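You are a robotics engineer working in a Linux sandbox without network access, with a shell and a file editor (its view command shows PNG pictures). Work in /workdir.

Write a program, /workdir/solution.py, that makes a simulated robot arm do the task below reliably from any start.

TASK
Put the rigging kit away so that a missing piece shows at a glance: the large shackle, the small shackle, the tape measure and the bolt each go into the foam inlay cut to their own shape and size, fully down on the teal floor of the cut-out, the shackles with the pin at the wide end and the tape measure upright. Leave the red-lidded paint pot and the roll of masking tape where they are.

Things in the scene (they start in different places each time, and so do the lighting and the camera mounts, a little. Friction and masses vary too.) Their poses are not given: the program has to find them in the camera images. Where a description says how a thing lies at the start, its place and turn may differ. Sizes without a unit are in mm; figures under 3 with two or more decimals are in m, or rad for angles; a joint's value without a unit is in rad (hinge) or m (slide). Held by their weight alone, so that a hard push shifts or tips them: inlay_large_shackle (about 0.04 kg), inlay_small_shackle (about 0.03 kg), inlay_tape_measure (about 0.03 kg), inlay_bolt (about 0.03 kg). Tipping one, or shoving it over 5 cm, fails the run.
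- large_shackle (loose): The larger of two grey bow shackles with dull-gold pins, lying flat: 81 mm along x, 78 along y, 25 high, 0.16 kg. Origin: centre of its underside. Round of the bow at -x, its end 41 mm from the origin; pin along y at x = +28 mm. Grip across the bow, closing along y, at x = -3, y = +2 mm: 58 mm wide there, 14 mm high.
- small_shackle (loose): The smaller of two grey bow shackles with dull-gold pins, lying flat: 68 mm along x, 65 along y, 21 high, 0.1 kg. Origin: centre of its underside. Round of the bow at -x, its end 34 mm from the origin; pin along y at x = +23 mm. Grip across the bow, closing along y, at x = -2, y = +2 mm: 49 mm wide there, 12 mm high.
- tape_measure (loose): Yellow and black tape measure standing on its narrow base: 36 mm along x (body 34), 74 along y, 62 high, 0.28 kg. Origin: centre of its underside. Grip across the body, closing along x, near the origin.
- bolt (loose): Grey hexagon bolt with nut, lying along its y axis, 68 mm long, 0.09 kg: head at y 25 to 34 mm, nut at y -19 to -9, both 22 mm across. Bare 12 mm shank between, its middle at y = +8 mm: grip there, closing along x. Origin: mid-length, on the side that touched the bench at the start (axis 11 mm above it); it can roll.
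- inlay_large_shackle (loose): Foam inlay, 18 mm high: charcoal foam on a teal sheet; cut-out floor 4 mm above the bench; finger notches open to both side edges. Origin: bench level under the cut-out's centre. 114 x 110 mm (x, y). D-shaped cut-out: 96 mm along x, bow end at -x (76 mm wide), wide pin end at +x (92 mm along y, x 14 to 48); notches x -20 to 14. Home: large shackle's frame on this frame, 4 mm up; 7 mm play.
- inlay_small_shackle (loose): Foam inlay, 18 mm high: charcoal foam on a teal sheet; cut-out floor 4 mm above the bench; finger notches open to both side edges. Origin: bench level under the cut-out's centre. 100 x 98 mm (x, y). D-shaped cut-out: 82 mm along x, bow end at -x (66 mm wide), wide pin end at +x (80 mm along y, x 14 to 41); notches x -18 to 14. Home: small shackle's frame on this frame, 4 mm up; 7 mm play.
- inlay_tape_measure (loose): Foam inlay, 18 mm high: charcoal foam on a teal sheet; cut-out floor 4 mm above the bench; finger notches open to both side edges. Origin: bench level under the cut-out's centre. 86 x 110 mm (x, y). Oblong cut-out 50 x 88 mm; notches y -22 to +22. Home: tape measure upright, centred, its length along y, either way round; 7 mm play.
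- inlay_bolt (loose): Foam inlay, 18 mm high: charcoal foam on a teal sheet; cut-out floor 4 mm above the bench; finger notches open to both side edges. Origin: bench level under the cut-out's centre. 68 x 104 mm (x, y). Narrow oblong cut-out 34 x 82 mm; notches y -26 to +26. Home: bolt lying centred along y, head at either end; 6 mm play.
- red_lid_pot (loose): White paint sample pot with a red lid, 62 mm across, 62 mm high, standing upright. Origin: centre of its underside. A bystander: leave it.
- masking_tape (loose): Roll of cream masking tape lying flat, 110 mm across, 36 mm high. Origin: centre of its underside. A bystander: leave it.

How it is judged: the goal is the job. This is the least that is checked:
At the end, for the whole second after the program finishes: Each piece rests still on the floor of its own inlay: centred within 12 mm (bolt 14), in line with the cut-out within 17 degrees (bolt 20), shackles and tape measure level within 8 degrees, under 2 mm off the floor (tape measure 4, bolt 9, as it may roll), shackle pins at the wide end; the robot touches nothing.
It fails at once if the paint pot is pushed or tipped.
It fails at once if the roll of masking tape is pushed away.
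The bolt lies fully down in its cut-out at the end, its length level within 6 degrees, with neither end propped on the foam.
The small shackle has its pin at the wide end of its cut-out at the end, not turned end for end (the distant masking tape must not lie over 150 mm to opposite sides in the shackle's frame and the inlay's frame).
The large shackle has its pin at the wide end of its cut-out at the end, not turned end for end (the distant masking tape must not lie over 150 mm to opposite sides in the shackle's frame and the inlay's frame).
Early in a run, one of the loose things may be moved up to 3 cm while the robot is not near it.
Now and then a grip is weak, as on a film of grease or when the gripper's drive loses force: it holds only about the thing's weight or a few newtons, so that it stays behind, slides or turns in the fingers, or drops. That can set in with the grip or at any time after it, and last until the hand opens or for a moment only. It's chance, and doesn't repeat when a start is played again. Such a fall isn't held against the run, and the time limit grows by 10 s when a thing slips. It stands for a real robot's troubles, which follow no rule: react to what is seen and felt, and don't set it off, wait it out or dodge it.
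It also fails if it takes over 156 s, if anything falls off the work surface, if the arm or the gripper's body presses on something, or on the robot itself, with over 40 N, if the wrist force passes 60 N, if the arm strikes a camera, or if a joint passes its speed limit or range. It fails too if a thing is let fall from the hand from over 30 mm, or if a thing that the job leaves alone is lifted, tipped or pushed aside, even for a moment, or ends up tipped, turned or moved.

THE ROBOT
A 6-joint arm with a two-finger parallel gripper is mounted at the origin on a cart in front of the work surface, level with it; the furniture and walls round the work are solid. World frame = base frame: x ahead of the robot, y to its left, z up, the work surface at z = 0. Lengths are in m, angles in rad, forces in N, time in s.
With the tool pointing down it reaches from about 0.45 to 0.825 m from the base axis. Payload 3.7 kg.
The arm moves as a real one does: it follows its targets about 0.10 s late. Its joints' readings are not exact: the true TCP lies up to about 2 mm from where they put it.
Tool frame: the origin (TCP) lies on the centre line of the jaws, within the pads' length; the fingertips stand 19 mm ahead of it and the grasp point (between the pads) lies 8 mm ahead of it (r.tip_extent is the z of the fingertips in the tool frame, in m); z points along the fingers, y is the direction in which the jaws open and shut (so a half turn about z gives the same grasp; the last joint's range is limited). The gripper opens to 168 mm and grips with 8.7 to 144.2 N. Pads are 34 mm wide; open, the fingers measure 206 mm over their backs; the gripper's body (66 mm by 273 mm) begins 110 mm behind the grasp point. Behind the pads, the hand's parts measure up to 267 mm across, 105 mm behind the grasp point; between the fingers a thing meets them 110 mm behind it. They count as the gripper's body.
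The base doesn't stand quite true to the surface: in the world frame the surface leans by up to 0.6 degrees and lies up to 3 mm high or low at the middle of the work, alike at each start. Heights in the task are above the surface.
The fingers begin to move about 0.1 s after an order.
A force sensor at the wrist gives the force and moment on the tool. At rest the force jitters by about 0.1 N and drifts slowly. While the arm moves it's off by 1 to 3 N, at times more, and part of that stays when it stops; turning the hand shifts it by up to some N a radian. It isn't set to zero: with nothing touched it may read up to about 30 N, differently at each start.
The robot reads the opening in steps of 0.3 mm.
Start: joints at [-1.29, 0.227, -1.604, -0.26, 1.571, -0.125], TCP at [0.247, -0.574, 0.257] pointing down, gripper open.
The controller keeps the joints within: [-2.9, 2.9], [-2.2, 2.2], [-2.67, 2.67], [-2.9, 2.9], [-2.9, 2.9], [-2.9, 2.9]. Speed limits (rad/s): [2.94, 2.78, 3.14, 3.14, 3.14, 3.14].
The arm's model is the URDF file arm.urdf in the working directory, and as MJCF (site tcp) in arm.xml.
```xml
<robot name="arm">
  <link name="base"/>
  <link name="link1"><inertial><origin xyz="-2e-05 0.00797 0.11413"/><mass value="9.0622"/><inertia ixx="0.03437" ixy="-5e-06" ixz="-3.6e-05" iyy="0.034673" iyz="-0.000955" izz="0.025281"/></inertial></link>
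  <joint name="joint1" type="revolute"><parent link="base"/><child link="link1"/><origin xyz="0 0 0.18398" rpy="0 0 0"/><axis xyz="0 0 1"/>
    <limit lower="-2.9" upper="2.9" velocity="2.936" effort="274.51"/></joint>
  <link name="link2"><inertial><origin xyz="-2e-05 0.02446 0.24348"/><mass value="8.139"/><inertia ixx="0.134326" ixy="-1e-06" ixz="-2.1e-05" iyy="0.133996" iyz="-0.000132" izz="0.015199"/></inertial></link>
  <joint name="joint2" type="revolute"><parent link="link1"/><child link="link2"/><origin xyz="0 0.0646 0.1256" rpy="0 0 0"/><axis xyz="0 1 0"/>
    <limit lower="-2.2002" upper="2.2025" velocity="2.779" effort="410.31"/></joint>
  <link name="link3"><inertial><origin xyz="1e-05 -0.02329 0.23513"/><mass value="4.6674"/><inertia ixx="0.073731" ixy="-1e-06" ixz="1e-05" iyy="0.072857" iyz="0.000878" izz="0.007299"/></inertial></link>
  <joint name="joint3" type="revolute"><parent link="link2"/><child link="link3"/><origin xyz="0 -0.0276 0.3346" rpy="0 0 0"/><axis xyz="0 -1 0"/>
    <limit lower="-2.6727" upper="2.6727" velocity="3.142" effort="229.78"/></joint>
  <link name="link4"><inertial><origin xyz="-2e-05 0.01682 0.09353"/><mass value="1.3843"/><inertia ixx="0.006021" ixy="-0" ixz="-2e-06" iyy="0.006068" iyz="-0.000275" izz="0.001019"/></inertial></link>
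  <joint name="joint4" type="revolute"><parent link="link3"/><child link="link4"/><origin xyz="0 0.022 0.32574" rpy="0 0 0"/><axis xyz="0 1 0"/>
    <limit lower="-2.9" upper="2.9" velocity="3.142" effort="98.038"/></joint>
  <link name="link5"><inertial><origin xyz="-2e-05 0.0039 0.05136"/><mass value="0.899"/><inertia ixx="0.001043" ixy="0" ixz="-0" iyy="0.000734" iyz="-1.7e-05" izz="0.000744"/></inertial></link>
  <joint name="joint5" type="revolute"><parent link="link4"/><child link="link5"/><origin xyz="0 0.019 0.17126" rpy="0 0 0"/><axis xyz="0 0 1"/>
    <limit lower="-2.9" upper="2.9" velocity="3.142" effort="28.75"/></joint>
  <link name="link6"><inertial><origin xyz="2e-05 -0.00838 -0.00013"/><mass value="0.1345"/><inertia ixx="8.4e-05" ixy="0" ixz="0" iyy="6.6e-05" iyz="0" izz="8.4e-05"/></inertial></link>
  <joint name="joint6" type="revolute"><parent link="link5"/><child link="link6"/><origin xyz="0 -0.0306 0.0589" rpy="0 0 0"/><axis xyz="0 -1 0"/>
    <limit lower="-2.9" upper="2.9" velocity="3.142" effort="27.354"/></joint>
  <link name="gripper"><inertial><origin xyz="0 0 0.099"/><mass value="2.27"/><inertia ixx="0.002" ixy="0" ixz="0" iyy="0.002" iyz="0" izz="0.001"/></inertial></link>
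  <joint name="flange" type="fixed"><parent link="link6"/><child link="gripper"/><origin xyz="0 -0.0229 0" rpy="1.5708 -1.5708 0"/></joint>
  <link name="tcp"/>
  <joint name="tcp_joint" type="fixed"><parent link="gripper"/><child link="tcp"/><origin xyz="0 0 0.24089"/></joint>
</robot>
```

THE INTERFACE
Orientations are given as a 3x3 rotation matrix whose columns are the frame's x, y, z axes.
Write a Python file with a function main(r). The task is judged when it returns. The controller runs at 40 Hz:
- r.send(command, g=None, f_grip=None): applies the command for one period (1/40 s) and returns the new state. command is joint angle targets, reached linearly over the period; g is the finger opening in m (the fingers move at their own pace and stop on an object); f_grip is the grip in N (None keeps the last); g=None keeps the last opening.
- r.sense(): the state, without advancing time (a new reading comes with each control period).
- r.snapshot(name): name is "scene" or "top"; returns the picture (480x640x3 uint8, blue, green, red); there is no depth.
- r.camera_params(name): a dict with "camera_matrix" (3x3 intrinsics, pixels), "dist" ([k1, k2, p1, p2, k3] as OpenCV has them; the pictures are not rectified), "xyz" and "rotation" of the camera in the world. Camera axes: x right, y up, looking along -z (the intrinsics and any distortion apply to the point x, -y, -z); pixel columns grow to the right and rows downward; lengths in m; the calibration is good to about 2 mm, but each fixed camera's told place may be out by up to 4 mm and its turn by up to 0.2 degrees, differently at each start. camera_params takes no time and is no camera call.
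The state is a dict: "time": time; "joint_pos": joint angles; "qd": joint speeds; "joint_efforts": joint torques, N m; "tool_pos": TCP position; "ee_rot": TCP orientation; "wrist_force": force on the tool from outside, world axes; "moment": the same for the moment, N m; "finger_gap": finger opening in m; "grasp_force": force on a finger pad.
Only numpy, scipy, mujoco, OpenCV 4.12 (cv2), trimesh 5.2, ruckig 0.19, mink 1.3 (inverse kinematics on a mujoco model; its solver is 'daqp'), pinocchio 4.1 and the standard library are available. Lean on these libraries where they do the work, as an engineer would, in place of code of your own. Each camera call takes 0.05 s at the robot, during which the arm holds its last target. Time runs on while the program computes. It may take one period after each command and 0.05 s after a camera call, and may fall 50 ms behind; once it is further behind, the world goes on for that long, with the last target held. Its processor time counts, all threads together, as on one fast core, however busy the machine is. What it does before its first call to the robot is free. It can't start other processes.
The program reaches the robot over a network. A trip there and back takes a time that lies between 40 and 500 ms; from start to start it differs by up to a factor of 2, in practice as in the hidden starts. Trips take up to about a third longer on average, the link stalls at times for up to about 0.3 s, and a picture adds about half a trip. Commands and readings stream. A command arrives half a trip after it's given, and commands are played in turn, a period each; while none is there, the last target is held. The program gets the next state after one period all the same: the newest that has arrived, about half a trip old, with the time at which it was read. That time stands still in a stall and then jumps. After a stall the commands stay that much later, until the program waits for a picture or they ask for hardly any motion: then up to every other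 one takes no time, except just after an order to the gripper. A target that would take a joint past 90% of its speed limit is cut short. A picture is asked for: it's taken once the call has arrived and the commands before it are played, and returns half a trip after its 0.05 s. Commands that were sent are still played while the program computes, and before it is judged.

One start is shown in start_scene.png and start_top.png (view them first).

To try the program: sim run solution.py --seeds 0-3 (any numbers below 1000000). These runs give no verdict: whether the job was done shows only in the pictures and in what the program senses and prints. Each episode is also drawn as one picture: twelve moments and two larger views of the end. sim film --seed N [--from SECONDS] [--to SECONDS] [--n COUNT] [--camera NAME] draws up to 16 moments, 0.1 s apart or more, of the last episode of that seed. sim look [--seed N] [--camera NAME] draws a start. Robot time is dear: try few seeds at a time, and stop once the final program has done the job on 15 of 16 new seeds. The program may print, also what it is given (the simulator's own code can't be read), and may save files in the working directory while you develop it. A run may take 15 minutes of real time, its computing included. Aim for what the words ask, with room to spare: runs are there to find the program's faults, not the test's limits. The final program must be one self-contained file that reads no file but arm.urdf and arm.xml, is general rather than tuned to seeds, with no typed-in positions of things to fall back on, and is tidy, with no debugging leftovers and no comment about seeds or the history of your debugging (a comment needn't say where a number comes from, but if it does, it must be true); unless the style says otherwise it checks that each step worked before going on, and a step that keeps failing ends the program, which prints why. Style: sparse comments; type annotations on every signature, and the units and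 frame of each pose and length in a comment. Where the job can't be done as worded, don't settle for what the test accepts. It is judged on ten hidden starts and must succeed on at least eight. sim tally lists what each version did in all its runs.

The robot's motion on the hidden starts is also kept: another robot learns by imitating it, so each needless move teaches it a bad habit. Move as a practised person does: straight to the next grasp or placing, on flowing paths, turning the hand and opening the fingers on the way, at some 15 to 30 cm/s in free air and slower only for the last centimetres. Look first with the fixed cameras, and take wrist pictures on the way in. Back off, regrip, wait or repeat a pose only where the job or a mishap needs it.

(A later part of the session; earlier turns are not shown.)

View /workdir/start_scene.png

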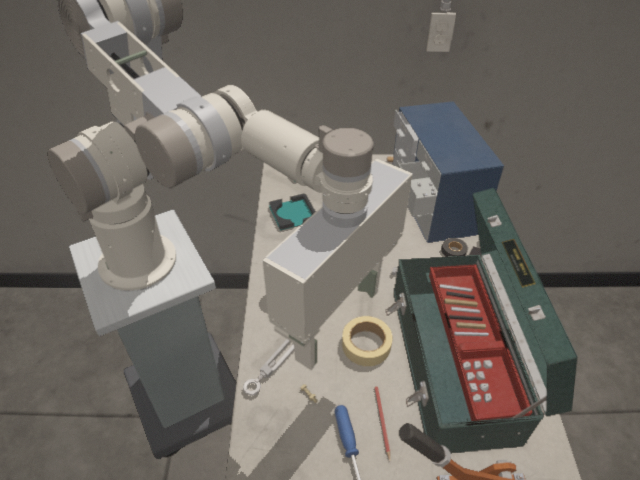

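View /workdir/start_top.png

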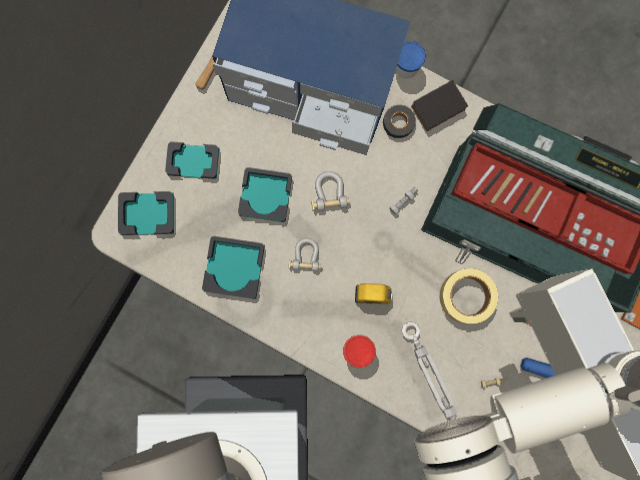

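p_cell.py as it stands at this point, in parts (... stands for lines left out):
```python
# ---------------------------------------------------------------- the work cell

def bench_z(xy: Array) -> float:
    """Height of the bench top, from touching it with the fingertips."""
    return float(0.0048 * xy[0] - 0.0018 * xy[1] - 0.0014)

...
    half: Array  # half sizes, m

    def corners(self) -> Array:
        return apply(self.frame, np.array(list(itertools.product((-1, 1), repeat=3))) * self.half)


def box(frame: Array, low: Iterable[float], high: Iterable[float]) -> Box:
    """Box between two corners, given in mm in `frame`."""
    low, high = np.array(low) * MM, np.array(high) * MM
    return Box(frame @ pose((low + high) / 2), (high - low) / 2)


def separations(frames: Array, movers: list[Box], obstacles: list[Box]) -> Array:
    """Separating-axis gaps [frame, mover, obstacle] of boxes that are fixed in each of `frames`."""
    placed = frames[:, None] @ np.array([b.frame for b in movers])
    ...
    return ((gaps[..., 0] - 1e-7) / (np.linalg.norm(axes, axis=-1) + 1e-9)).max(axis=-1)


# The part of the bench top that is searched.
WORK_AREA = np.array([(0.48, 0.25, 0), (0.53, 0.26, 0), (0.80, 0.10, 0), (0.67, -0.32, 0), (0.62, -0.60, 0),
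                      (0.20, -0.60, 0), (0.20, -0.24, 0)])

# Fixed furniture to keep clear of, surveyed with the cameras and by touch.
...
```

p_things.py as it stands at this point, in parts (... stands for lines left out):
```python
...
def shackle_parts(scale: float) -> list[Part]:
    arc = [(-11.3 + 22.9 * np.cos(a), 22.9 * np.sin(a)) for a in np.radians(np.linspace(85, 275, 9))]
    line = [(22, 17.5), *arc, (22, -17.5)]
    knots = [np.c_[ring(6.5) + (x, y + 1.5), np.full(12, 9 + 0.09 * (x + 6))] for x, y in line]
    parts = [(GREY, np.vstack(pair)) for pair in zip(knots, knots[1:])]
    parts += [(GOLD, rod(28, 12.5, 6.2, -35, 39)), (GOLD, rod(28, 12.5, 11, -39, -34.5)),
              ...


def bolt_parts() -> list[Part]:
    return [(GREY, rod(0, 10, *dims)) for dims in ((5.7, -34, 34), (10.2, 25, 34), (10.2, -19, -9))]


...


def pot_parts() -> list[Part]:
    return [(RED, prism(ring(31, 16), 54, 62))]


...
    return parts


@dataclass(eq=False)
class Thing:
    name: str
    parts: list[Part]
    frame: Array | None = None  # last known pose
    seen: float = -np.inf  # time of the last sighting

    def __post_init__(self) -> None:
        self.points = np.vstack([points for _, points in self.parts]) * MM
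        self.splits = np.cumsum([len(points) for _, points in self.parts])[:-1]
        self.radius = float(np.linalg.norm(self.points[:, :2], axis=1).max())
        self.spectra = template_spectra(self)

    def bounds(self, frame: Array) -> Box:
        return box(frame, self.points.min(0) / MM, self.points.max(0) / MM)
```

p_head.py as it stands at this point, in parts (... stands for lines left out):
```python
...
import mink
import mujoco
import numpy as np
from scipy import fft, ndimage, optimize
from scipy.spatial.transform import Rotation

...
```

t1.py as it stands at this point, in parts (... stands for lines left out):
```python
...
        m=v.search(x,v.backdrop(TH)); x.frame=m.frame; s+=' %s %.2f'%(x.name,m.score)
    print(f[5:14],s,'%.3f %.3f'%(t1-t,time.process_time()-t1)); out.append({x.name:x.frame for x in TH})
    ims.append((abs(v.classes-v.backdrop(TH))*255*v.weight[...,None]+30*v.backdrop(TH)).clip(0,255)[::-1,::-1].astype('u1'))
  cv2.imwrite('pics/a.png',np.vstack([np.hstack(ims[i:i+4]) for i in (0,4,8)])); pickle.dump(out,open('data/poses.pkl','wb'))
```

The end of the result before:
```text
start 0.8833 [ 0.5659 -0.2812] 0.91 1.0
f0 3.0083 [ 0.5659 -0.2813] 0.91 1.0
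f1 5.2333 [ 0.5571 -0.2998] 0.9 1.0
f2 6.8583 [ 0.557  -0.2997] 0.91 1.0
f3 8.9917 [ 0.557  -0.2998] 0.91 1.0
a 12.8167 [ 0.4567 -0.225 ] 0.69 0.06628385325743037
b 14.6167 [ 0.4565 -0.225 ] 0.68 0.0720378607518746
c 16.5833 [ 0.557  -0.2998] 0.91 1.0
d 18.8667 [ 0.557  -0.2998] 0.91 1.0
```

```bash
cd /workdir; cat > probe2.py <<'E'
import numpy as np,cv2
def main(r):
    q=r.sense()['joint_pos']; a=r.snapshot('top').astype(int); T=r.sense()['time']; t0=0
    for i in range(41): u=i/40; q1=q+np.array([-.25,0,0,0,0,0])*(3*u*u-2*u**3); r.send(q1)
    while r.sense()['time']<11:
        for i in range(4): r.send(q1)
        b=r.snapshot('top').astype(int); m=abs(a-b).max(2)[100:310,90:440]>25; t=r.sense()['time']-T
        if m.sum()>60: print('moved %.1f-%.1f'%(t0,t),np.mean(np.nonzero(m),1).round()+(100,90),m.sum())
        a=b; t0=t
E
sim run probe2.py --seeds 0-7 | grep -v -e peaks -e drawn
```

```text
seed 0: ran (12.47 s)
  printed:
    moved 3.2-3.6 [293. 319.] 557
seed 1: ran (12.42 s)
  printed:
    moved 3.4-3.8 [194. 359.] 734
seed 2: ran (12.62 s)
  printed:
    moved 0.0-1.4 [212. 367.] 1189
seed 3: ran (12.55 s)
  printed:
    moved 3.7-4.2 [275. 360.] 786
seed 4: ran (12.42 s)
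  printed:
    moved 3.6-4.2 [247. 163.] 2360
seed 5: ran (12.47 s)
  printed:
    moved 0.0-1.5 [283. 433.] 427
    moved 2.0-2.5 [137. 191.] 2181
seed 6: ran (12.72 s)
  printed:
    moved 3.5-4.0 [247. 238.] 2276
seed 7: ran (12.66 s)
  printed:
    moved 2.5-2.9 [167. 249.] 1882
8 run
```

```bash
cd /workdir; python - <<'E'
from sub import sub
s=open('p_cell.py').read()
i=s.index('def separations'); j=s.index('# The part of the bench')
s=s[:i]+'''def clearances(frames: Array, movers: list[Box], obstacles: list[Box]) -> Array:
    """For each of `frames`, the least separating-axis gap between boxes fixed in it and the obstacles."""
    own, other = np.array([b.half for b in movers]), np.array([b.half for b in obstacles])
    placed = frames[:, None] @ np.array([b.frame for b in movers])
    fixed = np.array([b.frame for b in obstacles])
    extent = (np.abs(placed[..., :3, :3]) @ own[..., None])[:, :, None, :, 0]
    reach = (np.abs(fixed[:, :3, :3]) @ other[..., None])[..., 0] + extent + FAR
    step, mover, obstacle = np.nonzero((np.abs(placed[:, :, None, :3, 3] - fixed[:, :3, 3]) < reach).all(axis=-1))
    relative = np.linalg.inv(fixed)[obstacle] @ placed[step, mover]
    turn = relative[:, :3, :3]
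    edges = turn.swapaxes(1, 2)
    axes = np.concatenate([np.broadcast_to(np.eye(3), turn.shape), edges,
                           *(np.cross(axis, edges) for axis in np.eye(3))], axis=1)
    gaps = (np.abs(axes @ relative[:, :3, 3:]) - np.abs(axes) @ other[obstacle, :, None]
            - np.abs(axes @ turn) @ own[mover, :, None])[..., 0]
    out = np.full(len(frames), FAR)
    np.minimum.at(out, step, ((gaps - 1e-8) / (np.linalg.norm(axes, axis=2) + 1e-9)).max(axis=1, initial=-1))
    return out


'''+s[j:]
s=s.replace('''
def bench_z''','''
FAR = 0.025  # clearances are not resolved beyond this


def bench_z''',1)
s=s.replace('''apply(self.frame, np.array(list(itertools.product((-1, 1), repeat=3))) * self.half)
''','''apply(self.frame, np.array(list(itertools.product((-1, 1), repeat=3))) * self.half)

    def moved(self, frame: Array) -> Box:
        return Box(frame @ self.frame, self.half)
''')
s=s.replace('''(0.20, -0.60, 0), (0.20, -0.24, 0)])''','''(0.20, -0.60, 0), (0.20, -0.17, 0)])''')
s=s.replace("(0.20, -0.17, 0)","(0.20, -0.22, 0)")
open('p_cell.py','w').write(s)

s=open('p_things.py').read()
s=s.replace("knots = [np.c_[ring(6.5) + (x, y + 1.5), np.full(12, 9 + 0.09 * (x + 6))] for x, y in line]",
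"ball = np.vstack([np.c_[ring(6.5), np.zeros(12)], [(0, 0, -6.5), (0, 0, 6.5)]])\n    knots = [ball + (x, y + 1.5, 9.8 + 0.095 * x) for x, y in line]")
s=s.replace("[(GREY, rod(0, 10, *dims))","[(GREY, rod(0, 10.2, *dims))")
s=s.replace("    return [(RED, prism(ring(31, 16), 54, 62))]","    rim = ring(31, 16)\n    return [(RED, prism([(0, 0), rim[i - 2], rim[i - 1], rim[i]], 54, 62)) for i in range(0, 16, 2)]")
s=s[:s.index('@dataclass(eq=False)')]+'''@dataclass(eq=False)
class Thing:
    name: str
    parts: list[Part]
    rests: list[Array] = field(default_factory=lambda: [np.eye(4)])  # poses it can lie in on a level floor
    frame: Array | None = None  # last known pose
    seen: float = -np.inf  # time of the last sighting

    def __post_init__(self) -> None:
        self.points = np.vstack([points for _, points in self.parts]) * MM
        self.splits = np.cumsum([len(points) for _, points in self.parts])[:-1]
        self.radius = float(np.linalg.norm(self.points[:, :2], axis=1).max())
        self.bounds = box(np.eye(4), self.points.min(0) / MM, self.points.max(0) / MM)
        self.solids = [box(np.eye(4), points.min(0) * (1, 1, 0), points.max(0)) for _, points in self.parts]
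        self.spectra = [template_spectra(self, rest) for rest in self.rests]


'''
open('p_things.py','w').write(s)

s=open('p_vision.py').read()
s=s.replace("def template_spectra(thing: Thing)","def template_spectra(thing: Thing, rest: Array)").replace("apply(pose(yaw=yaw), thing.points)","apply(pose(yaw=yaw) @ rest, thing.points)")
s=s.replace("score: float  # 1: the picture agrees fully, -1: nothing is there","score: float  # 1: the picture agrees fully, 0: nothing is there")
i=s.index("        contrast = (drawn")
s=s[:i]+'''        contrast = (drawn - under) ** 2
        around = cv2.dilate((contrast.sum(axis=2) > 0.1).astype(np.uint8), np.ones((7, 7)))[..., None]
        in_view = float((contrast * weight).sum()) + 1e-6
        misfit = float(((seen - drawn) ** 2 * weight * around).sum())
        return Match(frame, 1 - misfit / in_view, in_view / (float(contrast.sum()) + 1e-3))

    def search(self, thing: Thing, backdrop: Array) -> Match:
        """Best match anywhere on the map, in any of the thing's resting poses."""
        unexplained = ((self.classes - backdrop) ** 2).sum(axis=2)
        energy = (self.classes ** 2).sum(axis=2, keepdims=True)
        gains = np.dstack([unexplained[..., None] - (energy - 2 * self.classes + 1), -0.6 * unexplained])
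        spectrum = fft.rfft2(halve(gains * self.weight[..., None]).transpose(2, 0, 1))
        matches = []
        for rest, spectra in zip(thing.rests, thing.spectra):
            scores = fft.irfft2((spectra * spectrum).sum(axis=1))
            turn, row, column = np.unravel_index(scores.argmax(), scores.shape)
            apparent = MAP_ORIGIN + (2 * np.array([row, column]) + 0.5) * CELL
            height = apply(rest, thing.points)[:, 2].mean()
            x, y = apparent + (self.camera.xyz[:2] - apparent) * height / self.camera.xyz[2]
            matches.append(self.refine(thing, on_bench(x, y, SEARCH_YAWS[turn]) @ rest, backdrop))
        return max(matches, key=lambda match: match.score)


'''
open('p_vision.py','w').write(s)

s=open('p_head.py').read()
s=s.replace("from scipy import fft, ndimage, optimize","from scipy import fft, ndimage, optimize, special").replace("Iterable\n","Iterable, Iterator\n",1)
open('p_head.py','w').write(s)
E
cat > p_kin.py <<'E'
# ---------------------------------------------------------------- the arm

# Hand coordinates are (x, y, z, yaw, pitch, roll) of the TCP in the world; with no pitch or roll the
# fingers point down. The yaw is not wrapped, since the last joint's range is limited.
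DOWN = pose(roll=np.pi)
JOINT_LIMITS = np.array([2.85, 2.15, 2.65, 2.85, 2.85, 2.85])
TIP = 19  # fingertips ahead of the TCP, mm

# Convex solids that hide the bench from the top camera: link name; points, mm in the link's frame.
ARM_SOLIDS = [
    ("link3", prism(ring(52), -20, 330) + (0, -15, 0)),
    ("link3", rod(0, 326, 66, -110, 50)),
    ("link4", rod(0, 0, 66, -10, 60)),
    ("link4", prism(ring(45), 0, 205) + (0, 19, 0)),
    ("link5", rod(0, 59, 44, -50, 62)),
]


def tool_frames(coords: Array) -> Array:
    coords = np.atleast_2d(coords)
    frames = np.tile(np.eye(4), (len(coords), 1, 1))
    frames[:, :3, :3] = Rotation.from_euler("ZYX", coords[:, 3:]).as_matrix()
    frames[:, :3, 3] = coords[:, :3]
    return frames @ DOWN


def hand_coords(tool: Array) -> Array:
    return np.r_[tool[:3, 3], Rotation.from_matrix((tool @ DOWN)[:3, :3]).as_euler("ZYX")]


def hand_boxes(gap: float) -> list[Box]:
    """The two fingers, their carriers, the body and the wrist in the tool frame, at a finger opening in m."""
    inner, tool = gap / 2 / MM, np.eye(4)
    return [box(tool, (-17, inner, -97), (17, inner + 19, TIP)),
            box(tool, (-17, -inner - 19, -97), (17, -inner, TIP)),
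            box(tool, (-33, -inner - 50, -102), (33, inner + 50, -97)),
            box(tool, (-33, -136.5, -241), (33, 136.5, -102)),
            box(tool, (-42, -42, -350), (42, 42, -241))]


class Kinematics:
    def __init__(self) -> None:
        self.config = mink.Configuration(mujoco.MjModel.from_xml_path("arm.xml"))
        self.task = mink.FrameTask("tcp", "site", position_cost=1.0, orientation_cost=0.5)

    def tool(self, q: Array) -> Array:
        self.config.update(q)
        return self.config.get_transform_frame_to_world("tcp", "site").as_matrix()

    def solve(self, coords: Array, q: Array) -> Array | None:
        self.config.update(q)
        self.task.set_target(mink.SE3.from_matrix(tool_frames(coords)[0]))
        for _ in range(15):
            if np.abs(self.task.compute_error(self.config)).max() < 5e-5:
                return self.config.q
            step = mink.solve_ik(self.config, [self.task], 1.0, "daqp", damping=1e-8, limits=[])
            self.config.integrate_inplace(step * min(1.0, 0.5 / np.abs(step).max()), 1.0)
        return None

    @staticmethod
    def guess(coords: Array) -> Array:
        """Rough elbow-up joint angles."""
        base = np.arctan2(coords[1], coords[0]) - 0.15
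        return np.array([base, 0.4, -2.0, -0.83, np.pi / 2, base - coords[3]])

    def reach(self, coords: Array) -> Array | None:
        """Joint angles within the limits that keep joint 4 off the bench and the arm's own column."""
        q = self.solve(coords, self.guess(coords))
        if q is None or (np.abs(q) > JOINT_LIMITS).any():
            return None
        x, y, z = self.config.data.body("link4").xpos
        return q if z > 0.17 and np.hypot(x, y) > 0.18 else None

    def arm_solids(self, q: Array) -> list[Array]:
        self.config.update(q)
        return [apply(self.config.get_transform_frame_to_world(link, "body").as_matrix(), points * MM)
                for link, points in ARM_SOLIDS]

    def all_solids(self, q: Array, gap: float) -> list[Array]:
        tool = self.tool(q)
        return self.arm_solids(q) + [Box(tool @ b.frame, b.half + 5 * MM).corners() for b in hand_boxes(gap)[:4]]


SPEED = 0.30  # peak in free air, m/s
TURN_SPEED = 2.1  # peak, rad/s


def ease(times: Array, start: float, duration: float, onset: float = 2.4, tail: float = 2.4) -> Array:
    """Smooth step from 0 to 1; a larger `tail` makes the end slower. By default it peaks at 1.65 / duration."""
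    return special.betainc(onset, tail, np.clip((times - start) / duration, 0, 1))


def sweep(start: Array, goal: Array, height: float, bend: float, turning: tuple[float, float], blend: float) -> Array:
    """Hand coordinates per period for one flowing rise, traverse and descent.

    `height` is the TCP's z in the traverse and `bend` its pull towards the robot, both in m; `turning` is
    the share of the traverse in which the hand turns; `blend` (0 to 1) is how far the strokes overlap.
    """
    change = goal - start
    rise, fall = height - start[2], height - goal[2]
    across = max(0.7, 1.65 * np.linalg.norm([*change[:2], min(rise, 0), 2 * bend]) / SPEED,
                 1.65 * np.abs(change[3:] * (1, 2, 2)).max() / TURN_SPEED / (turning[1] - turning[0]))
    rising, falling = 0.55 + 3.5 * rise, 0.95 + 4.5 * fall
    if rise > 0.01 and start[2] < 0.075:
        begin = rising * (0.7 - 0.33 * blend)
    else:
        begin, rising = 0.0, across
    descend = begin + across - falling * (0.1 + 0.25 * blend)
    times = np.arange(DT, (descend + falling if fall > 1e-6 else max(begin + across, rising)) + DT, DT)
    share = ease(times, begin, across)
    path = start + np.outer(share, change)
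    path[:, 0] -= 4 * bend * share * (1 - share)
    path[:, 2] = start[2] + rise * ease(times, 0, rising) - fall * ease(times, descend, falling, 3.0, 4.2)
    turn = ease(times, begin + across * turning[0], across * (turning[1] - turning[0]))
    path[:, 3:] = start[3:] + np.outer(turn, change[3:])
    return path


class Arm:
    def __init__(self, robot: Any, kinematics: Kinematics) -> None:
        self.robot, self.kinematics = robot, kinematics
        self.state = robot.sense()
        self.q = self.state["joint_pos"].copy()
        self.coords = hand_coords(kinematics.tool(self.q))
        self.opening = self.state["finger_gap"]

    def send(self, coords: Array) -> None:
        q = self.kinematics.solve(coords, self.q)
        if q is None or np.abs(q - self.q).max() > 2.75 * DT:
            raise Failure(f"the arm cannot follow its path at {coords[:3].round(3)}")
        self.q, self.coords = q, coords
        self.state = self.robot.send(q, self.opening, GRIP_FORCE)

    def order_fingers(self, opening: float) -> None:
        self.opening = opening
        self.send(self.coords)

    def await_fingers(self, done: Callable[[dict[str, Any]], bool]) -> bool:
        for _ in range(int(1.5 / DT)):
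            self.send(self.coords)
            if done(self.state):
                return True
        return False

    def follow(self, path: Array, opening: float | None = None, held: float | None = None) -> str:
        """Returns "done", "touched" (met something on the way down) or "lost" (a `held` width closed up).

        The fingers go to `opening` once the hand has left its starting place.
        """
        forces = []
        away = np.linalg.norm(path[:, :3] - path[0, :3], axis=1).cumsum() > 0.25
        sinking = (np.linalg.norm(path[:, :2] - path[-1, :2], axis=1) < 0.005) & (path[:, 2] < path[:, 2].max() - 0.005)
        for index, coords in enumerate(path):
            if opening is not None and away[index]:
                self.opening = opening
            self.send(coords)
            forces.append(self.state["wrist_force"][2])
            if held is not None and self.state["finger_gap"] < held - min(0.015, 0.6 * held):
                self._brake(path, index)
                return "lost"
            if sinking[index] and forces[-1] - np.median(forces[-25:]) > 9:
                self._ease_to(np.r_[coords[:2], self.state["tool_pos"][2] + 1.5 * MM, coords[3:]])
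                return "touched"
        return "done"

    def _brake(self, path: Array, index: int) -> None:
        for position in index + np.linspace(1, 0, 14).cumsum():
            self.send(np.array([np.interp(position, np.arange(len(path)), column) for column in path.T]))

    def _ease_to(self, goal: Array) -> None:
        for coords in self.coords + np.outer(ease(np.arange(1, 15), 0, 14), goal - self.coords):
            self.send(coords)


E
cat > p_plan.py <<'E'
# ---------------------------------------------------------------- grasps and plans

GRIP_FORCE = 20.0
FLOOR, RIM = 4 * MM, 18 * MM  # cut-out floor and foam top above the bench
SPARE = 14 * MM  # opening beyond the piece's width
MAX_DROP = 22 * MM
THING_MARGIN, FURNITURE_MARGIN = 1.8 * MM, 4 * MM


@dataclass
class Grip:
    """A way to hold a piece. Lengths in mm, angles in degrees, in the piece's frame."""

    centre: tuple[float, float]
    yaw: float  # 0 closes along y, 90 along x
    width: float
    tip: float  # height of the fingertips
    cost: float
    pitches: tuple[float, ...] = (0,)  # leans about the closing direction that still hold
    shifts: tuple[float, ...] = (0,)  # along the pads
    rolls: tuple[float, ...] = (0,)
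    height: float = 0.0  # where the leaning hand pivots

    def __post_init__(self) -> None:
        self.opening = self.width * MM + SPARE
        self.fingers = np.vstack([b.corners() for b in hand_boxes(self.opening)[:2]])
        variants = sorted(itertools.product(self.pitches, self.shifts, self.rolls), key=lambda v: np.abs(v).sum())
        self.costs = self.cost + np.abs(variants) @ (0.03, 0.02, 0.4)
        self.tools = np.array([self._tool(*variant) for variant in variants])  # tool poses in the piece's frame

    def _tool(self, pitch: float, shift: float, roll: float) -> Array:
        pivot = pose(np.r_[self.centre, self.height or self.tip] * MM, *np.radians([self.yaw, pitch, roll]))
        return pivot @ pose((shift * MM, 0, TIP * MM)) @ DOWN


@dataclass(eq=False)
class Piece(Thing):
    inlay: Thing | None = None
    grips: list[Grip] = field(default_factory=list)
    leans: tuple[tuple[float, float], ...] = ()  # (pitch, roll) in degrees at which it may also be let go
    symmetric: bool = False  # fits either way round
    misses: list[Grip] = field(default_factory=list)
    attempts: int = 0

    def homes(self) -> list[Array]:
        return [self.inlay.frame @ pose((0, 0, FLOOR), turn) for turn in (0, np.pi)[:1 + self.symmetric]]

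    def is_home(self) -> bool:
        """Centred, in line, the right way up, and nowhere over the foam."""
        relative = np.linalg.inv(self.inlay.frame) @ self.frame
        turn = wrap(yaw_of(relative), np.pi if self.symmetric else 2 * np.pi)
        if np.linalg.norm(relative[:2, 3]) > 11 * MM or abs(turn) > np.radians(15) or relative[2, 2] < 0.9:
            return False
        foam = np.zeros((200, 200), np.uint8)
        for colour, points in self.inlay.parts:
            if colour == GREY:
                cv2.fillConvexPoly(foam, cv2.convexHull(np.rint(points[:, :2] + 100).astype(np.int32)), 1)
        x, y = np.rint(apply(relative, self.points)[:, :2] / MM + 100).astype(int).T
        return not cv2.erode(foam, np.ones((5, 5)))[y, x].any()


def either(*values: float) -> tuple[float, ...]:
    return (0, *values, *(-v for v in values))


def make_shackle(name: str, scale: float, inlay: list[Part]) -> Piece:
    grips = [Grip((0, 1.5 * scale), 90, 80 * scale, 3, 0.0, pitches=either(6)),
             Grip((-11.3 * scale, 1.5 * scale), 0, 56.5 * scale, 3, 0.5, either(10, 20), either(5), either(3))]
    leans = tuple(itertools.product(either(4, 8), either(4, 8)))[1:]
    return Piece(name, shackle_parts(scale), inlay=Thing(f"{name} inlay", inlay), grips=grips, leans=leans)


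def make_pieces() -> list[Piece]:
    tape_grips = [Grip((0, 0), 90, 34.5, 22, 0.0, either(12, 24)), Grip((0, 0), 90, 34.5, 36, 0.3, either(12, 24)),
                  Grip((0, 0.7), 0, 66, 18, 0.6, either(10, 20), either(6))]
    bolt_grips = [Grip((0, -2), 90, 20, 5, 0.0, either(8), either(2), either(6)),
                  Grip((0, 0), 0, 68, 5, 0.6, either(12, 24), either(6))]
    on_its_side = [pose((-31 * MM * side, 0, 17 * MM), pitch=side * np.pi / 2) for side in (-1, 1)]
    return [
        make_shackle("large shackle", 1.0, shackle_inlay_parts(57, 55, 48, 38, 46, -20)),
        make_shackle("small shackle", 0.835, shackle_inlay_parts(50, 49, 41, 33, 40, -18)),
        Piece("tape measure", tape_parts(), [np.eye(4), *on_its_side], symmetric=True, grips=tape_grips,
              inlay=Thing("tape measure inlay", oblong_inlay_parts(43, 55, 25, 44, 22))),
        Piece("bolt", bolt_parts(), symmetric=True, grips=bolt_grips,
              leans=tuple((pitch, 0) for pitch in either(7, 14, 21, 28)[1:]),
              inlay=Thing("bolt inlay", oblong_inlay_parts(34, 52, 17, 41, 26))),
    ]


# Leaning halfway, the hand can take a tape measure that has fallen on its side and stand it up.
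RIGHTING_GRIPS = [Grip((0, 0.7), 0, 66, 3, 0.0, (pitch,), height=27) for pitch in (-45, 45)]


@dataclass
class Plan:
    piece: Piece
    grip: Grip
    pick: Array  # hand coordinates
    targets: Callable[[], list[Array]]  # poses in which the piece may be left
    cost: float


def lowest(frames: Array, points: Array) -> Array:
    """Height above the bench of the lowest of `points`, which are fixed in each of `frames`."""
    return (frames[:, 2, :3] @ points.T).min(axis=1) + frames[:, 2, 3] - [bench_z(f[:2, 3]) for f in frames]


def raised(frames: Array, by: Array | float) -> Array:
    out = frames.copy()
    out[:, 2, 3] += by
    return out


def windings(tool: Array, turns: Iterable[float]) -> Iterator[Array]:
    """Hand coordinates for a tool pose, turned about the fingers by each of `turns`, that joint 6 allows."""
    for turn in turns:
        coords = hand_coords(tool @ pose(yaw=turn))
        for laps in (-1, 0, 1):
            wound = coords + (0, 0, 0, 2 * np.pi * laps, 0, 0)
            if abs(Kinematics.guess(wound)[5]) < JOINT_LIMITS[5]:
                yield wound


def effort(start: Array, goal: Array) -> float:
    return float(2 * np.linalg.norm(goal[:2] - start[:2]) + 0.2 * abs(goal[3] - start[3]))


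class Planner:
    """Chooses grasps and paths that keep the long hand clear of the furniture and the other things."""

    ROUTES = sorted(itertools.product((0.045, 0.07, 0.095, 0.135), (0, 0.04, 0.09),
                                      ((0, 1), (0.35, 1), (0, 0.65)), (1, 0)),
                    key=lambda r: 12 * r[0] + 9 * r[1] + 0.8 * (r[2] != (0, 1)) - 0.45 * r[3])

    def __init__(self, kinematics: Kinematics, things: list[Thing]) -> None:
        self.kinematics, self.things = kinematics, things

    def obstacles(self, but: Thing | None) -> list[Box]:
        return [solid.moved(thing.frame) for thing in self.things if thing is not but and thing.frame is not None
                for solid in thing.solids]

    @staticmethod
    def crowding(tools: Array, grip: Grip, obstacles: list[Box]) -> Array:
        """Cost of holding the open hand at each tool pose: infinite where it does not fit."""
        hand = hand_boxes(grip.opening)
        things, furniture = clearances(tools, hand, obstacles), clearances(tools, hand, FURNITURE)
        cost = 120 * np.maximum(0, 0.018 - furniture)
        return np.where((things < THING_MARGIN) | (furniture < FURNITURE_MARGIN), np.inf, cost)

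    def route(self, start: Array, goal: Array, gaps: tuple[float, float], obstacles: list[Box],
              load: Box | None = None, hover: bool = False) -> Array | None:
        """The most direct clear path; `gaps` are the first and last opening, `load` is in the tool frame."""
        base = goal[2] if start[2] > 0.075 else max(start[2], goal[2])
        nearest = min(0.43, np.hypot(*start[:2]) - 0.012, np.hypot(*goal[:2]) - 0.012)
        for lift, bend, turning, blend in self.ROUTES:
            height = max(goal[2], base + lift - (0.045 if base == goal[2] else 0)) if hover else base + lift
            path = sweep(start, goal, height, bend, turning, blend)
            samples = path[::3]
            if np.hypot(*samples[:, :2].T).min() < nearest:
                continue
            left, ahead = (np.abs(samples - end) @ (1, 1, 0, 0.1, 0.1, 0.1) for end in (start, goal))
            extra = np.minimum(0.009, 0.08 * np.minimum(left, ahead)) - 0.5 * MM
            tools = tool_frames(samples)
            if (clearances(tools, hand_boxes(max(gaps)), FURNITURE) < FURNITURE_MARGIN + extra).any():
                continue
            checks = [(hand_boxes(gaps[0]), (left > 0.002) & (ahead > 0.03)), (hand_boxes(gaps[1]), left > 0.02)]
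            if load is not None:
                checks.append(([load], np.minimum(left, ahead) > 0.003))
            if all((clearances(tools[when], movers, obstacles) >= THING_MARGIN + extra[when]).all()
                   for movers, when in checks if when.any()):
                return path
        return None

    def picks(self, piece: Piece, source: Array, obstacles: list[Box]) -> list[tuple[float, Grip, Array]]:
        """Cost, grip and tool pose of every way to take the piece from the pose `source`."""
        upright = source[2, 2] > 0.9
        out = []
        for grip in piece.grips if upright else RIGHTING_GRIPS:
            tools = source @ grip.tools
            tools = raised(tools, grip.tip * MM - lowest(tools, grip.fingers))
            penalty = grip.costs + 1.5 * sum(miss is grip for miss in piece.misses)
            usable = tools[:, 2, 2] < -0.6
            # A piece that has come to lie on an inlay is taken from just above its floor or its foam.
            for level, cost in ((0, 0), (FLOOR, 2), (RIM + 2 * MM - grip.tip * MM, 4))[:3 if piece.attempts else 1]:
                if usable.any() and level >= 0:
                    lifted = raised(tools, level)
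                    costs = np.where(usable, penalty + cost + self.crowding(lifted, grip, obstacles), np.inf)
                    out += [(c, grip, tool) for c, tool in zip(costs, lifted) if np.isfinite(c)]
                    usable &= ~np.isfinite(costs)
        return sorted(out, key=lambda option: option[0])

    def places(self, piece: Piece, grip: Grip, hold: Array, targets: list[Array],
               obstacles: list[Box]) -> list[tuple[float, Array]]:
        """Cost and tool pose of every way to leave the piece, held at tool pose `hold` in its frame."""
        out = []
        pivot = piece.bounds.frame
        for leans in ([(0, 0)], piece.leans):
            if not leans or (out and min(cost for cost, _ in out) < 0.4):
                break
            turns = [pivot @ pose((0, 0, 0), 0, *np.radians(lean)) @ np.linalg.inv(pivot) for lean in leans]
            for target in targets:
                frames = target @ np.array(turns)
                floor = target[2, 3] - bench_z(target[:2, 3])
                drop = lowest(frames, piece.points) - floor
                tools, tips = frames @ hold, lowest(frames @ hold, grip.fingers)
                free = np.ones(len(frames), bool)
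                # The fingers go down into the cut-out where they fit, and else stop above the foam.
                for level in (floor + 2.5 * MM, RIM + 2.5 * MM):
                    lift = np.maximum(1 * MM - drop, level - tips)
                    lifted = raised(tools, lift)
                    costs = 0.06 * np.abs(leans).sum(axis=1) + 20 * lift + self.crowding(lifted, grip, obstacles)
                    good = free & np.isfinite(costs) & (drop + lift < MAX_DROP)
                    out += list(zip(costs[good], lifted[good]))
                    free &= ~good
        return sorted(out, key=lambda option: option[0])

    def carry(self, piece: Piece, source: Array, grip: Grip, pick: Array, targets: list[Array],
              obstacles: list[Box]) -> tuple[float, Array] | None:
        """Cost and path of taking the piece, gripped at hand coordinates `pick`, to the best target."""
        hold = np.linalg.inv(source) @ tool_frames(pick)[0]
        options = [(cost + effort(pick, coords), coords)
                   for cost, tool in self.places(piece, grip, hold, targets, obstacles)[:6]
                   for coords in windings(tool, (0,))]
        load = piece.bounds.moved(np.linalg.inv(hold))
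        for cost, coords in sorted(options, key=lambda option: option[0])[:3]:
            if self.kinematics.reach(coords) is not None:
                path = self.route(pick, coords, (grip.width * MM,) * 2, obstacles, load)
                if path is not None:
                    return cost, path
        return None

    def transfer(self, piece: Piece, source: Array, targets: Callable[[], list[Array]], start: Array) -> Plan | None:
        """The cheapest grasp from which the piece can be carried to a target."""
        obstacles = self.obstacles(piece)
        options = [(cost + effort(start, coords), grip, coords)
                   for cost, grip, tool in self.picks(piece, source, obstacles) for coords in windings(tool, (0, np.pi))]
        best, least = None, min(effort(np.r_[source[:3, 3], 0], np.r_[t[:3, 3], 0]) for t in targets())
        for cost, grip, pick in sorted(options, key=lambda option: option[0]):
            if best is not None and cost + least + 0.9 > best.cost:
                break
            if self.kinematics.reach(pick) is not None:
                carry = self.carry(piece, source, grip, pick, targets(), obstacles)
                if carry is not None and (best is None or cost + carry[0] < best.cost):
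                    best = Plan(piece, grip, pick, targets, cost + carry[0])
        return best

    def restage(self, piece: Piece, start: Array) -> Plan | None:
        """A move to a free spot on the bench, for a piece that cannot go to its inlay in one grasp."""
        obstacles = self.obstacles(piece)
        if not self.picks(piece, piece.frame, obstacles):
            return None
        room = Box(piece.bounds.frame, piece.bounds.half + (0.012, 0.012, 0))
        spots = [on_bench(x, y, yaw_of(piece.frame) + turn) for x in (0.42, 0.46, 0.50, 0.54)
                 for y in np.arange(-0.33, -0.1, 0.04) for turn in np.radians(either(45, 90, 135) + (180,))]
        spots = [spot for spot, gap in zip(spots, clearances(np.array(spots), [room], obstacles)) if gap > 0.015]
        spots.sort(key=lambda spot: np.linalg.norm(spot[:2, 3] - piece.frame[:2, 3])
                   + 0.03 * abs(wrap(yaw_of(spot) - yaw_of(piece.frame))))
        for spot in spots[:80]:
            plan = self.transfer(piece, piece.frame, lambda spot=spot: [spot], start)
            if plan is not None and self.transfer(piece, spot, piece.homes, start) is not None:
                return plan
        return None


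E
cat > p_task.py <<'E'
# ---------------------------------------------------------------- the job

GOOD_MATCH = 0.55
MAX_ATTEMPTS = 5
UNSETTLED = 4.3  # s after the first move during which a thing may still be pushed about
LOOK_HEIGHT = 0.115


class Job:
    def __init__(self, robot: Any) -> None:
        self.pieces = make_pieces()
        self.bystanders = [Thing("masking tape", roll_parts()), Thing("paint pot", pot_parts())]
        self.things = [piece.inlay for piece in self.pieces] + self.bystanders + self.pieces
        self.kinematics = Kinematics()
        self.planner = Planner(self.kinematics, self.things)
        self.robot = robot
        self.camera = Camera(robot.camera_params("top"))
        self.arm = Arm(robot, self.kinematics)
        self.settled = np.inf  # sightings from this time on need no second look

    def look(self, held: Piece | None = None) -> None:
        """Take a picture, refine the calibration on the hand, and update everything that is in view."""
        image = self.robot.snapshot("top")
        state = self.robot.sense()
        q = state["joint_pos"]
        self.camera.calibrate(image, self.kinematics.tool(q), silhouette(self.camera, self.kinematics.arm_solids(q)))
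        occluders = self.kinematics.all_solids(q, state["finger_gap"])
        if held is not None:
            occluders.append(Box(held.frame @ held.bounds.frame, held.bounds.half + 5 * MM).corners())
        view = View(self.camera, image, occluders)
        things = [thing for thing in self.things if thing is not held]
        missing = []
        for thing in things:
            if thing.frame is None:
                missing.append(thing)
            elif view.visibility(thing) > 0.5:
                match = view.refine(thing, thing.frame, things)
                if match.score > GOOD_MATCH + 0.1:
                    self.accept(thing, match, state["time"])
                else:
                    missing.append(thing)
        for thing in list(missing):
            match = view.search(thing, [other for other in things if other not in missing])
            if match.score > GOOD_MATCH and match.visible > 0.5:
                self.accept(thing, match, state["time"])
                missing.remove(thing)
            else:
                thing.seen = -np.inf

    def accept(self, thing: Thing, match: Match, time: float) -> None:
        untouched = thing.frame is not None and not getattr(thing, "attempts", 0)
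        if untouched and np.linalg.norm(match.frame[:2, 3] - thing.frame[:2, 3]) > 7 * MM:
            self.settled = min(self.settled, time)
        thing.frame, thing.seen = match.frame, time

    def in_view(self, coords: Array, areas: list[Array]) -> bool:
        """Whether the top camera would see most of each area (world points) with the hand at `coords`."""
        q = self.kinematics.reach(coords)
        if q is None:
            return False
        hidden = silhouette(self.camera, self.kinematics.all_solids(q, self.arm.opening))
        return all(hidden[silhouette(self.camera, [area]) > 0].mean() < 0.2 for area in areas)

    def step_aside(self, areas: list[Array]) -> None:
        """Move the empty hand by as little as it takes to uncover the areas, and look."""
        here, obstacles = self.arm.coords, self.planner.obstacles(None)
        spots = [np.array([reach * np.cos(angle), reach * np.sin(angle), LOOK_HEIGHT, here[3], 0, 0])
                 for reach in (0.47, 0.53) for angle in np.arange(-1.1, 0.2, 0.1)]
        for spot in spots:
            spot[3] += Kinematics.guess(spot)[5] - np.clip(Kinematics.guess(spot)[5], -2.7, 2.7)
        roomy = clearances(tool_frames(np.array(spots)), hand_boxes(self.arm.opening), FURNITURE) > 0.015
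        for spot in sorted(itertools.compress(spots, roomy), key=lambda spot: effort(here, spot)):
            if self.in_view(spot, areas):
                path = self.planner.route(here, spot, (self.arm.opening,) * 2, obstacles, hover=True)
                if path is not None:
                    self.arm.follow(path)
                    self.look()
                    return
        raise Failure("there is no clear way to uncover the bench for the camera")

    def pause_to_look(self, path: Array, thing: Thing, gaps: tuple[float, float], held: Piece | None) -> str:
        """Go along `path` as far as `thing` stays in view, and look at it once more."""
        obstacles, load = self.planner.obstacles(held), None
        if held is not None:
            load = held.bounds.moved(np.linalg.inv(tool_frames(self.arm.coords)[0]) @ held.frame)
        for stop in path[::-2]:
            if stop[2] > path[-1, 2] + 0.04 and self.in_view(stop, [outline(thing)]):
                leg = self.planner.route(self.arm.coords, stop, gaps, obstacles, load, hover=True)
                if leg is not None:
                    before = tool_frames(self.arm.coords)[0]
                    if held is None:
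                        self.arm.follow(leg, opening=gaps[1])
                    elif self.arm.follow(leg, held=gaps[0]) == "lost":
                        return "lost"
                    else:
                        held.frame = tool_frames(self.arm.coords)[0] @ np.linalg.inv(before) @ held.frame
                    break
        self.look(held)
        return "done"

    def choose(self, pieces: list[Piece]) -> Plan:
        """The plan for the piece that is handiest to do next."""
        start = self.arm.coords
        pieces = sorted(pieces, key=lambda piece: (piece.seen < self.settled < np.inf, -piece.attempts,
                                                   np.linalg.norm(piece.frame[:2, 3] - start[:2])))
        for piece in pieces:
            plan = piece.frame[2, 2] > 0.9 and self.planner.transfer(piece, piece.frame, piece.homes, start)
            if plan:
                return plan
        for piece in pieces:
            plan = self.planner.restage(piece, start)
            if plan:
                return plan
        raise Failure(f"the hand has no room to move the {' or the '.join(piece.name for piece in pieces)}")

    def approach(self, plan: Plan) -> Array:
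        gaps = (self.arm.opening, plan.grip.opening)
        path = self.planner.route(self.arm.coords, plan.pick, gaps, self.planner.obstacles(plan.piece)
                                  + [] )
        if path is None:
            raise Failure(f"there is no clear path to the {plan.piece.name}")
        return path

    def grasp(self, plan: Plan) -> bool:
        """Close on the piece, looking round meanwhile; True if the width and the force are right."""
        def closed(state: dict[str, Any]) -> bool:
            return state["grasp_force"] > 0.7 * GRIP_FORCE or state["finger_gap"] < 2 * MM

        for _ in range(2):
            self.arm.order_fingers(0.0)
            self.look(held=plan.piece)
            firm = self.arm.await_fingers(closed)
            if abs(self.arm.state["finger_gap"] - plan.grip.width * MM) > 8 * MM:
                break
            if firm:
                return True
            self.release(plan)
        return False

    def release(self, plan: Plan) -> None:
        self.arm.order_fingers(plan.grip.opening)
        self.look(held=plan.piece)
        if not self.arm.await_fingers(lambda state: state["finger_gap"] > plan.grip.opening - 4 * MM):
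            print(f"the fingers did not open fully from the {plan.piece.name}")

    def deliver(self, plan: Plan) -> bool:
        """Carry the held piece to its target and let go; False if it slipped out on the way."""
        piece, width = plan.piece, self.arm.state["finger_gap"]
        hold = np.linalg.inv(tool_frames(self.arm.coords)[0]) @ piece.frame
        outcome = "done"
        for final in (piece.inlay.seen >= self.settled, True):
            carry = self.planner.carry(piece, piece.frame, plan.grip, self.arm.coords, plan.targets(),
                                       self.planner.obstacles(piece))
            if carry is None and self.arm.coords[2] > plan.pick[2] + 0.01:
                carry = 0, sweep(self.arm.coords, plan.pick + (0, 0, MM, 0, 0, 0), self.arm.coords[2], 0, (0, 1), 0)
            if carry is None:
                break
            if final:
                outcome = self.arm.follow(carry[1], held=width)
            else:
                outcome = self.pause_to_look(carry[1], piece.inlay, (width, width), piece)
            if final or outcome == "lost":
                break
        if outcome == "lost":
            print(f"the {piece.name} slipped out of the fingers")
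            return False
        left = tool_frames(self.arm.coords)[0] @ hold
        piece.frame, piece.seen = on_bench(*left[:2, 3], yaw_of(left)), -np.inf
        self.release(plan)
        return True

    def find_again(self, piece: Piece, near: Array) -> None:
        """Locate a piece that is somewhere around the points `near` (world x, y)."""
        piece.frame = None
        for radius in (0.06, 0.12):
            self.step_aside([np.vstack([prism(ring(radius) + point, 0, 0.02) for point in near])])
            if piece.frame is not None:
                return
        self.step_aside([WORK_AREA[:4]])
        if piece.frame is None:
            raise Failure(f"the {piece.name} cannot be found any more")

    def move(self, plan: Plan) -> None:
        piece = plan.piece
        piece.attempts += 1
        if piece.attempts > MAX_ATTEMPTS:
            raise Failure(f"the {piece.name} is still not in its inlay after {MAX_ATTEMPTS} attempts")
        if self.arm.follow(self.approach(plan), opening=plan.grip.opening) != "done" or not self.grasp(plan):
            print(f"no proper grip on the {piece.name}")
            piece.misses.append(plan.grip)
            self.release(plan)
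            self.find_again(piece, piece.frame[None, :2, 3])
        elif not self.deliver(plan):
            self.find_again(piece, self.arm.state["tool_pos"][None, :2])

    def run(self) -> None:
        self.look()
        for thing in self.things:
            if thing.frame is None and thing not in self.bystanders:
                self.find_again(thing, WORK_AREA[:4, :2])
        plan = self.choose(self.pieces)
        self.settled = self.robot.sense()["time"] + UNSETTLED
        self.pause_to_look(self.approach(plan), plan.piece, (self.arm.opening, plan.grip.opening), None)
        self.move(self.choose([plan.piece]))
        while True:
            loose = [piece for piece in self.pieces if not piece.is_home()]
            if loose:
                plan = self.choose(loose)
                if plan.piece.seen < self.settled:
                    self.find_again(plan.piece, plan.piece.frame[None, :2, 3])
                else:
                    self.move(plan)
                continue
            unchecked = [piece for piece in self.pieces if piece.seen < self.settled]
            if not unchecked:
                return
            self.step_aside([outline(piece) for piece in unchecked])
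            for piece in unchecked:
                if piece.seen < self.settled:
                    self.find_again(piece, piece.frame[None, :2, 3])


def outline(thing: Thing) -> Array:
    return thing.bounds.moved(thing.frame).corners()


def main(r: Any) -> None:
    try:
        Job(r).run()
        print("all four pieces are in their inlays")
    except Failure as failure:
        print(f"stopped: {failure}")
E
python - <<'E'
from sub import sub
sub('p_vision.py','''    def backdrop(self, things: Iterable[Thing]) -> Array:
        """How the map would look with just these things on the bench."""
        canvas = np.zeros_like(self.classes)
        for thing in things:
            if thing.frame is not None:
                window = self._window(thing, thing.frame)
                canvas[window] = self._draw(thing, thing.frame, window, canvas[window])
        return canvas

    def refine(self, thing: Thing, frame: Array, backdrop: Array) -> Match:
        """Gauss-Newton fit of x, y and yaw to the picture."""
        window = self._window(thing, frame)
        seen, under, weight = self.classes[window], backdrop[window], self.weight[window][..., None]
''','''    def _backdrop(self, things: Iterable[Thing], window: Window) -> Array:
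        """How the window would look with just these things on the bench."""
        canvas = np.zeros_like(self.classes)
        for thing in things:
            own = self._window(thing, thing.frame)
            if all(a.start < b.stop and b.start < a.stop for a, b in zip(own, window)):
                canvas[own] = self._draw(thing, thing.frame, own, canvas[own])
        return canvas[window]

    def visibility(self, thing: Thing) -> float:
        covered = silhouette(self.camera, [apply(thing.frame, thing.points)]) > 0
        return float(self.weight[covered].sum() / max(1, covered.sum()))

    def refine(self, thing: Thing, frame: Array, scene: list[Thing]) -> Match:
        """Gauss-Newton fit of x, y and yaw to the picture, among the other things of `scene`."""
        window = self._window(thing, frame)
        others = [other for other in scene if other is not thing and other.frame is not None]
        seen, under, weight = self.classes[window], self._backdrop(others, window), self.weight[window][..., None]
        if not isinstance(thing, Piece):
            # Pieces may lie on top of it.
            pieces = [apply(other.frame, other.points) for other in others if isinstance(other, Piece)]
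            weight = weight * (1 - silhouette(self.camera, pieces)[window][..., None])
''')
sub('p_vision.py','''backdrop: Array) -> Match:
        """Best match anywhere on the map, in any of the thing's resting poses."""
''','''scene: list[Thing]) -> Match:
        """Best match anywhere on the map, in any of the thing's resting poses."""
        backdrop = self._backdrop(scene, (slice(0, MAP_SHAPE[0]), slice(0, MAP_SHAPE[1])))
''')
sub('p_vision.py','@ rest, backdrop))','@ rest, scene))')
sub('p_vision.py','frame: Array) -> tuple[slice, slice]:','frame: Array) -> Window:')
sub('p_vision.py','window: tuple[slice, slice], under','window: Window, under')
sub('p_vision.py','SUPERSAMPLE = 3\n','SUPERSAMPLE = 3\nWindow = tuple[slice, slice]  # rows and columns of the map\n')
E
cat > build.sh <<'E'
cat p_head.py p_cell.py p_things.py p_vision.py p_kin.py p_plan.py p_task.py > solution.py
cat solution.py dev_tail.py > dev.py
E
touch dev_tail.py; sh build.sh
cat > t5.py <<'E'
import pickle,glob,time,sys
from solution import *
Q0=np.array([-1.2901,0.226622,-1.604952,-0.259526,1.5708,-0.1251])
class R:
    def __init__(s,d): s.d=d
    def camera_params(s,n): return s.d['top_p']
    def snapshot(s,n): return s.d['top']
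    def sense(s): return dict(joint_pos=Q0,finger_gap=.168,time=0.)
if __name__=='__main__':
  out=[]
  for f in sorted(glob.glob('data/s*')):
    j=Job(R(pickle.load(open(f,'rb')))); sc=[]; acc=j.accept; j.accept=lambda t,m,tt:(sc.append('%.2f'%m.score),acc(t,m,tt))
    t=time.process_time(); j.look(); t1=time.process_time(); j.look(); print(f,*sc[:10],'%.2f %.2f'%(t1-t,time.process_time()-t1)); out.append([t.frame for t in j.things])
    for p in j.pieces:
        t=time.process_time(); pl=j.planner.transfer(p,p.frame,p.homes,j.arm.coords)
        print('   ',p.name,'%.2fs'%(time.process_time()-t),pl and (p.grips.index(pl.grip),round(pl.cost,2),np.degrees(pl.pick[3:]).round()))
  pickle.dump(out,open('data/poses.pkl','wb'))
E
OMP_NUM_THREADS=1 python t5.py
```

```text
data/s0_975.pkl 0.94 0.94 0.91 0.92 0.99 0.89 0.95 0.93 0.94 0.93 0.42 0.09
    large shackle 0.03s None
    small shackle 0.02s (0, np.float64(2.12), array([-98.,   0.,  -0.]))
    tape measure 0.02s (0, np.float64(1.85), array([-35.,   0.,   0.]))
    bolt 0.08s (0, np.float64(3.05), array([-36.,   0.,   0.]))
data/s1_972.pkl 0.92 0.94 0.93 0.94 0.99 0.90 0.92 0.93 0.93 0.94 0.45 0.09
    large shackle 0.35s (1, np.float64(4.42), array([-207.,  -10.,   -0.]))
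    small shackle 0.02s (0, np.float64(2.59), array([-99.,   0.,   0.]))
    tape measure 0.04s (2, np.float64(2.94), array([-147.,    0.,    0.]))
    bolt 0.02s (0, np.float64(1.61), array([-47.,   0.,   0.]))
data/s_0.30753.pkl 0.93 0.88 0.94 0.94 0.99 0.89 0.93 0.90 0.93 0.94 0.46 0.16
    large shackle 0.02s (1, np.float64(3.61), array([-161.,   10.,   -0.]))
    small shackle 0.06s (0, np.float64(2.69), array([-77.,  -6.,  -0.]))
    tape measure 0.04s (2, np.float64(2.68), array([-6.,  0., -0.]))
    bolt 0.02s (0, np.float64(1.24), array([-65.,   0.,   0.]))
data/s_0.31014.pkl 0.95 0.93 0.93 0.89 0.98 0.90 0.92 0.91 0.91 0.95 0.44 0.07
    large shackle 0.02s (0, np.float64(2.29), array([-102.,    0.,   -0.]))
    small shackle 0.10s None
    tape measure 0.12s (0, np.float64(3.7), array([-69.,  24.,   0.]))
    bolt 0.02s (0, np.float64(1.72), array([-63.,   0.,   0.]))
data/s_0.31118.pkl 0.93 0.90 0.89 0.93 0.98 0.90 0.93 0.93 0.91 0.94 0.45 0.08
    large shackle 0.24s None
    small shackle 0.03s (0, np.float64(2.37), array([-69.,   0.,  -0.]))
    tape measure 0.02s (0, np.float64(1.73), array([-100.,    0.,    0.]))
    bolt 0.01s (0, np.float64(5.66), array([-78.,   8.,   6.]))
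data/s_0.31331.pkl 0.94 0.93 0.91 0.92 0.99 0.90 0.95 0.90 0.92 0.95 0.43 0.08
    large shackle 0.02s (0, np.float64(2.36), array([-118.,   -0.,   -0.]))
    small shackle 0.08s (1, np.float64(4.96), array([-208.,    0.,   -0.]))
    tape measure 0.02s (0, np.float64(1.59), array([-93.,   0.,   0.]))
    bolt 0.11s (1, np.float64(6.56), array([-152.,    0.,    0.]))
data/s_0.31682.pkl 0.95 0.92 0.94 0.92 0.99 0.89 0.90 0.88 0.94 0.93 0.45 0.08
    large shackle 0.00s None
    small shackle 0.34s (1, np.float64(5.53), array([-181.,    0.,   -0.]))
    tape measure 0.02s (2, np.float64(2.71), array([ 3.,  0., -0.]))
    bolt 0.20s (0, np.float64(2.71), array([-83.,   8.,   0.]))
data/s_0.31985.pkl 0.96 0.94 0.95 0.93 0.98 0.88 0.92 0.91 0.92 0.93 0.47 0.09
    large shackle 0.03s (1, np.float64(5.6), array([-193.,    0.,    3.]))
    small shackle 0.04s (1, np.float64(3.35), array([-181.,    0.,   -0.]))
    tape measure 0.06s (0, np.float64(2.59), array([-71.,  24.,   0.]))
    bolt 0.02s (0, np.float64(1.78), array([-36.,   0.,   0.]))
data/s_0.32013.pkl 0.93 0.94 0.93 0.91 0.98 0.92 0.93 0.92 0.94 0.95 0.46 0.08
    large shackle 0.03s (0, np.float64(2.8), array([-107.,   -6.,   -0.]))
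    small shackle 0.01s None
    tape measure 0.03s (2, np.float64(2.59), array([ -4., -10.,  -0.]))
    bolt 0.02s (0, np.float64(1.62), array([-59.,   0.,   0.]))
data/s_0.32363.pkl 0.94 0.95 0.92 0.94 0.99 0.82 0.93 0.91 0.94 0.89 0.45 0.08
    large shackle 0.02s (0, np.float64(2.39), array([-70.,   0.,  -0.]))
    small shackle 0.02s (1, np.float64(3.01), array([-16.,   0.,   0.]))
    tape measure 0.02s (0, np.float64(2.13), array([-55., -12.,  -0.]))
    bolt 0.15s (0, np.float64(2.82), array([-73.,   0.,   0.]))
data/s_0.33506.pkl 0.96 0.94 0.95 0.94 0.99 0.86 0.90 0.88 0.92 0.92 0.41 0.09
    large shackle 0.02s (0, np.float64(2.19), array([-74.,   0.,  -0.]))
    small shackle 0.03s (0, np.float64(2.37), array([-67.,   0.,  -0.]))
    tape measure 0.01s (0, np.float64(1.21), array([-94.,   0.,   0.]))
    bolt 0.15s (1, np.float64(4.34), array([-176.,  -12.,   -0.]))
data/s_0.33563.pkl 0.93 0.96 0.94 0.93 0.99 0.90 0.92 0.90 0.93 0.90 0.41 0.09
    large shackle 0.03s (0, np.float64(2.35), array([-68.,   0.,  -0.]))
    small shackle 0.00s None
    tape measure 0.14s (2, np.float64(4.19), array([-143.,   20.,    0.]))
    bolt 0.02s (0, np.float64(1.59), array([-46.,   0.,   0.]))
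data/s_0.33751.pkl 0.94 0.95 0.93 0.89 0.98 0.90 0.89 0.93 0.92 0.92 0.45 0.09
    large shackle 0.03s (1, np.float64(4.7), array([-139.,   10.,   -0.]))
    small shackle 0.02s (0, np.float64(2.28), array([-120.,    0.,   -0.]))
    tape measure 0.08s (0, np.float64(3.07), array([-87., -24.,  -0.]))
    bolt 0.02s (0, np.float64(1.68), array([-81.,   0.,   0.]))
data/s_0.33756.pkl 0.95 0.90 0.91 0.93 0.98 0.90 0.93 0.90 0.92 0.93 0.45 0.09
    large shackle 0.00s None
    small shackle 0.02s (0, np.float64(2.64), array([-99.,   0.,  -0.]))
    tape measure 0.02s (0, np.float64(1.59), array([-66.,   0.,   0.]))
    bolt 0.02s (1, np.float64(2.75), array([-8.,  0., -0.]))
```

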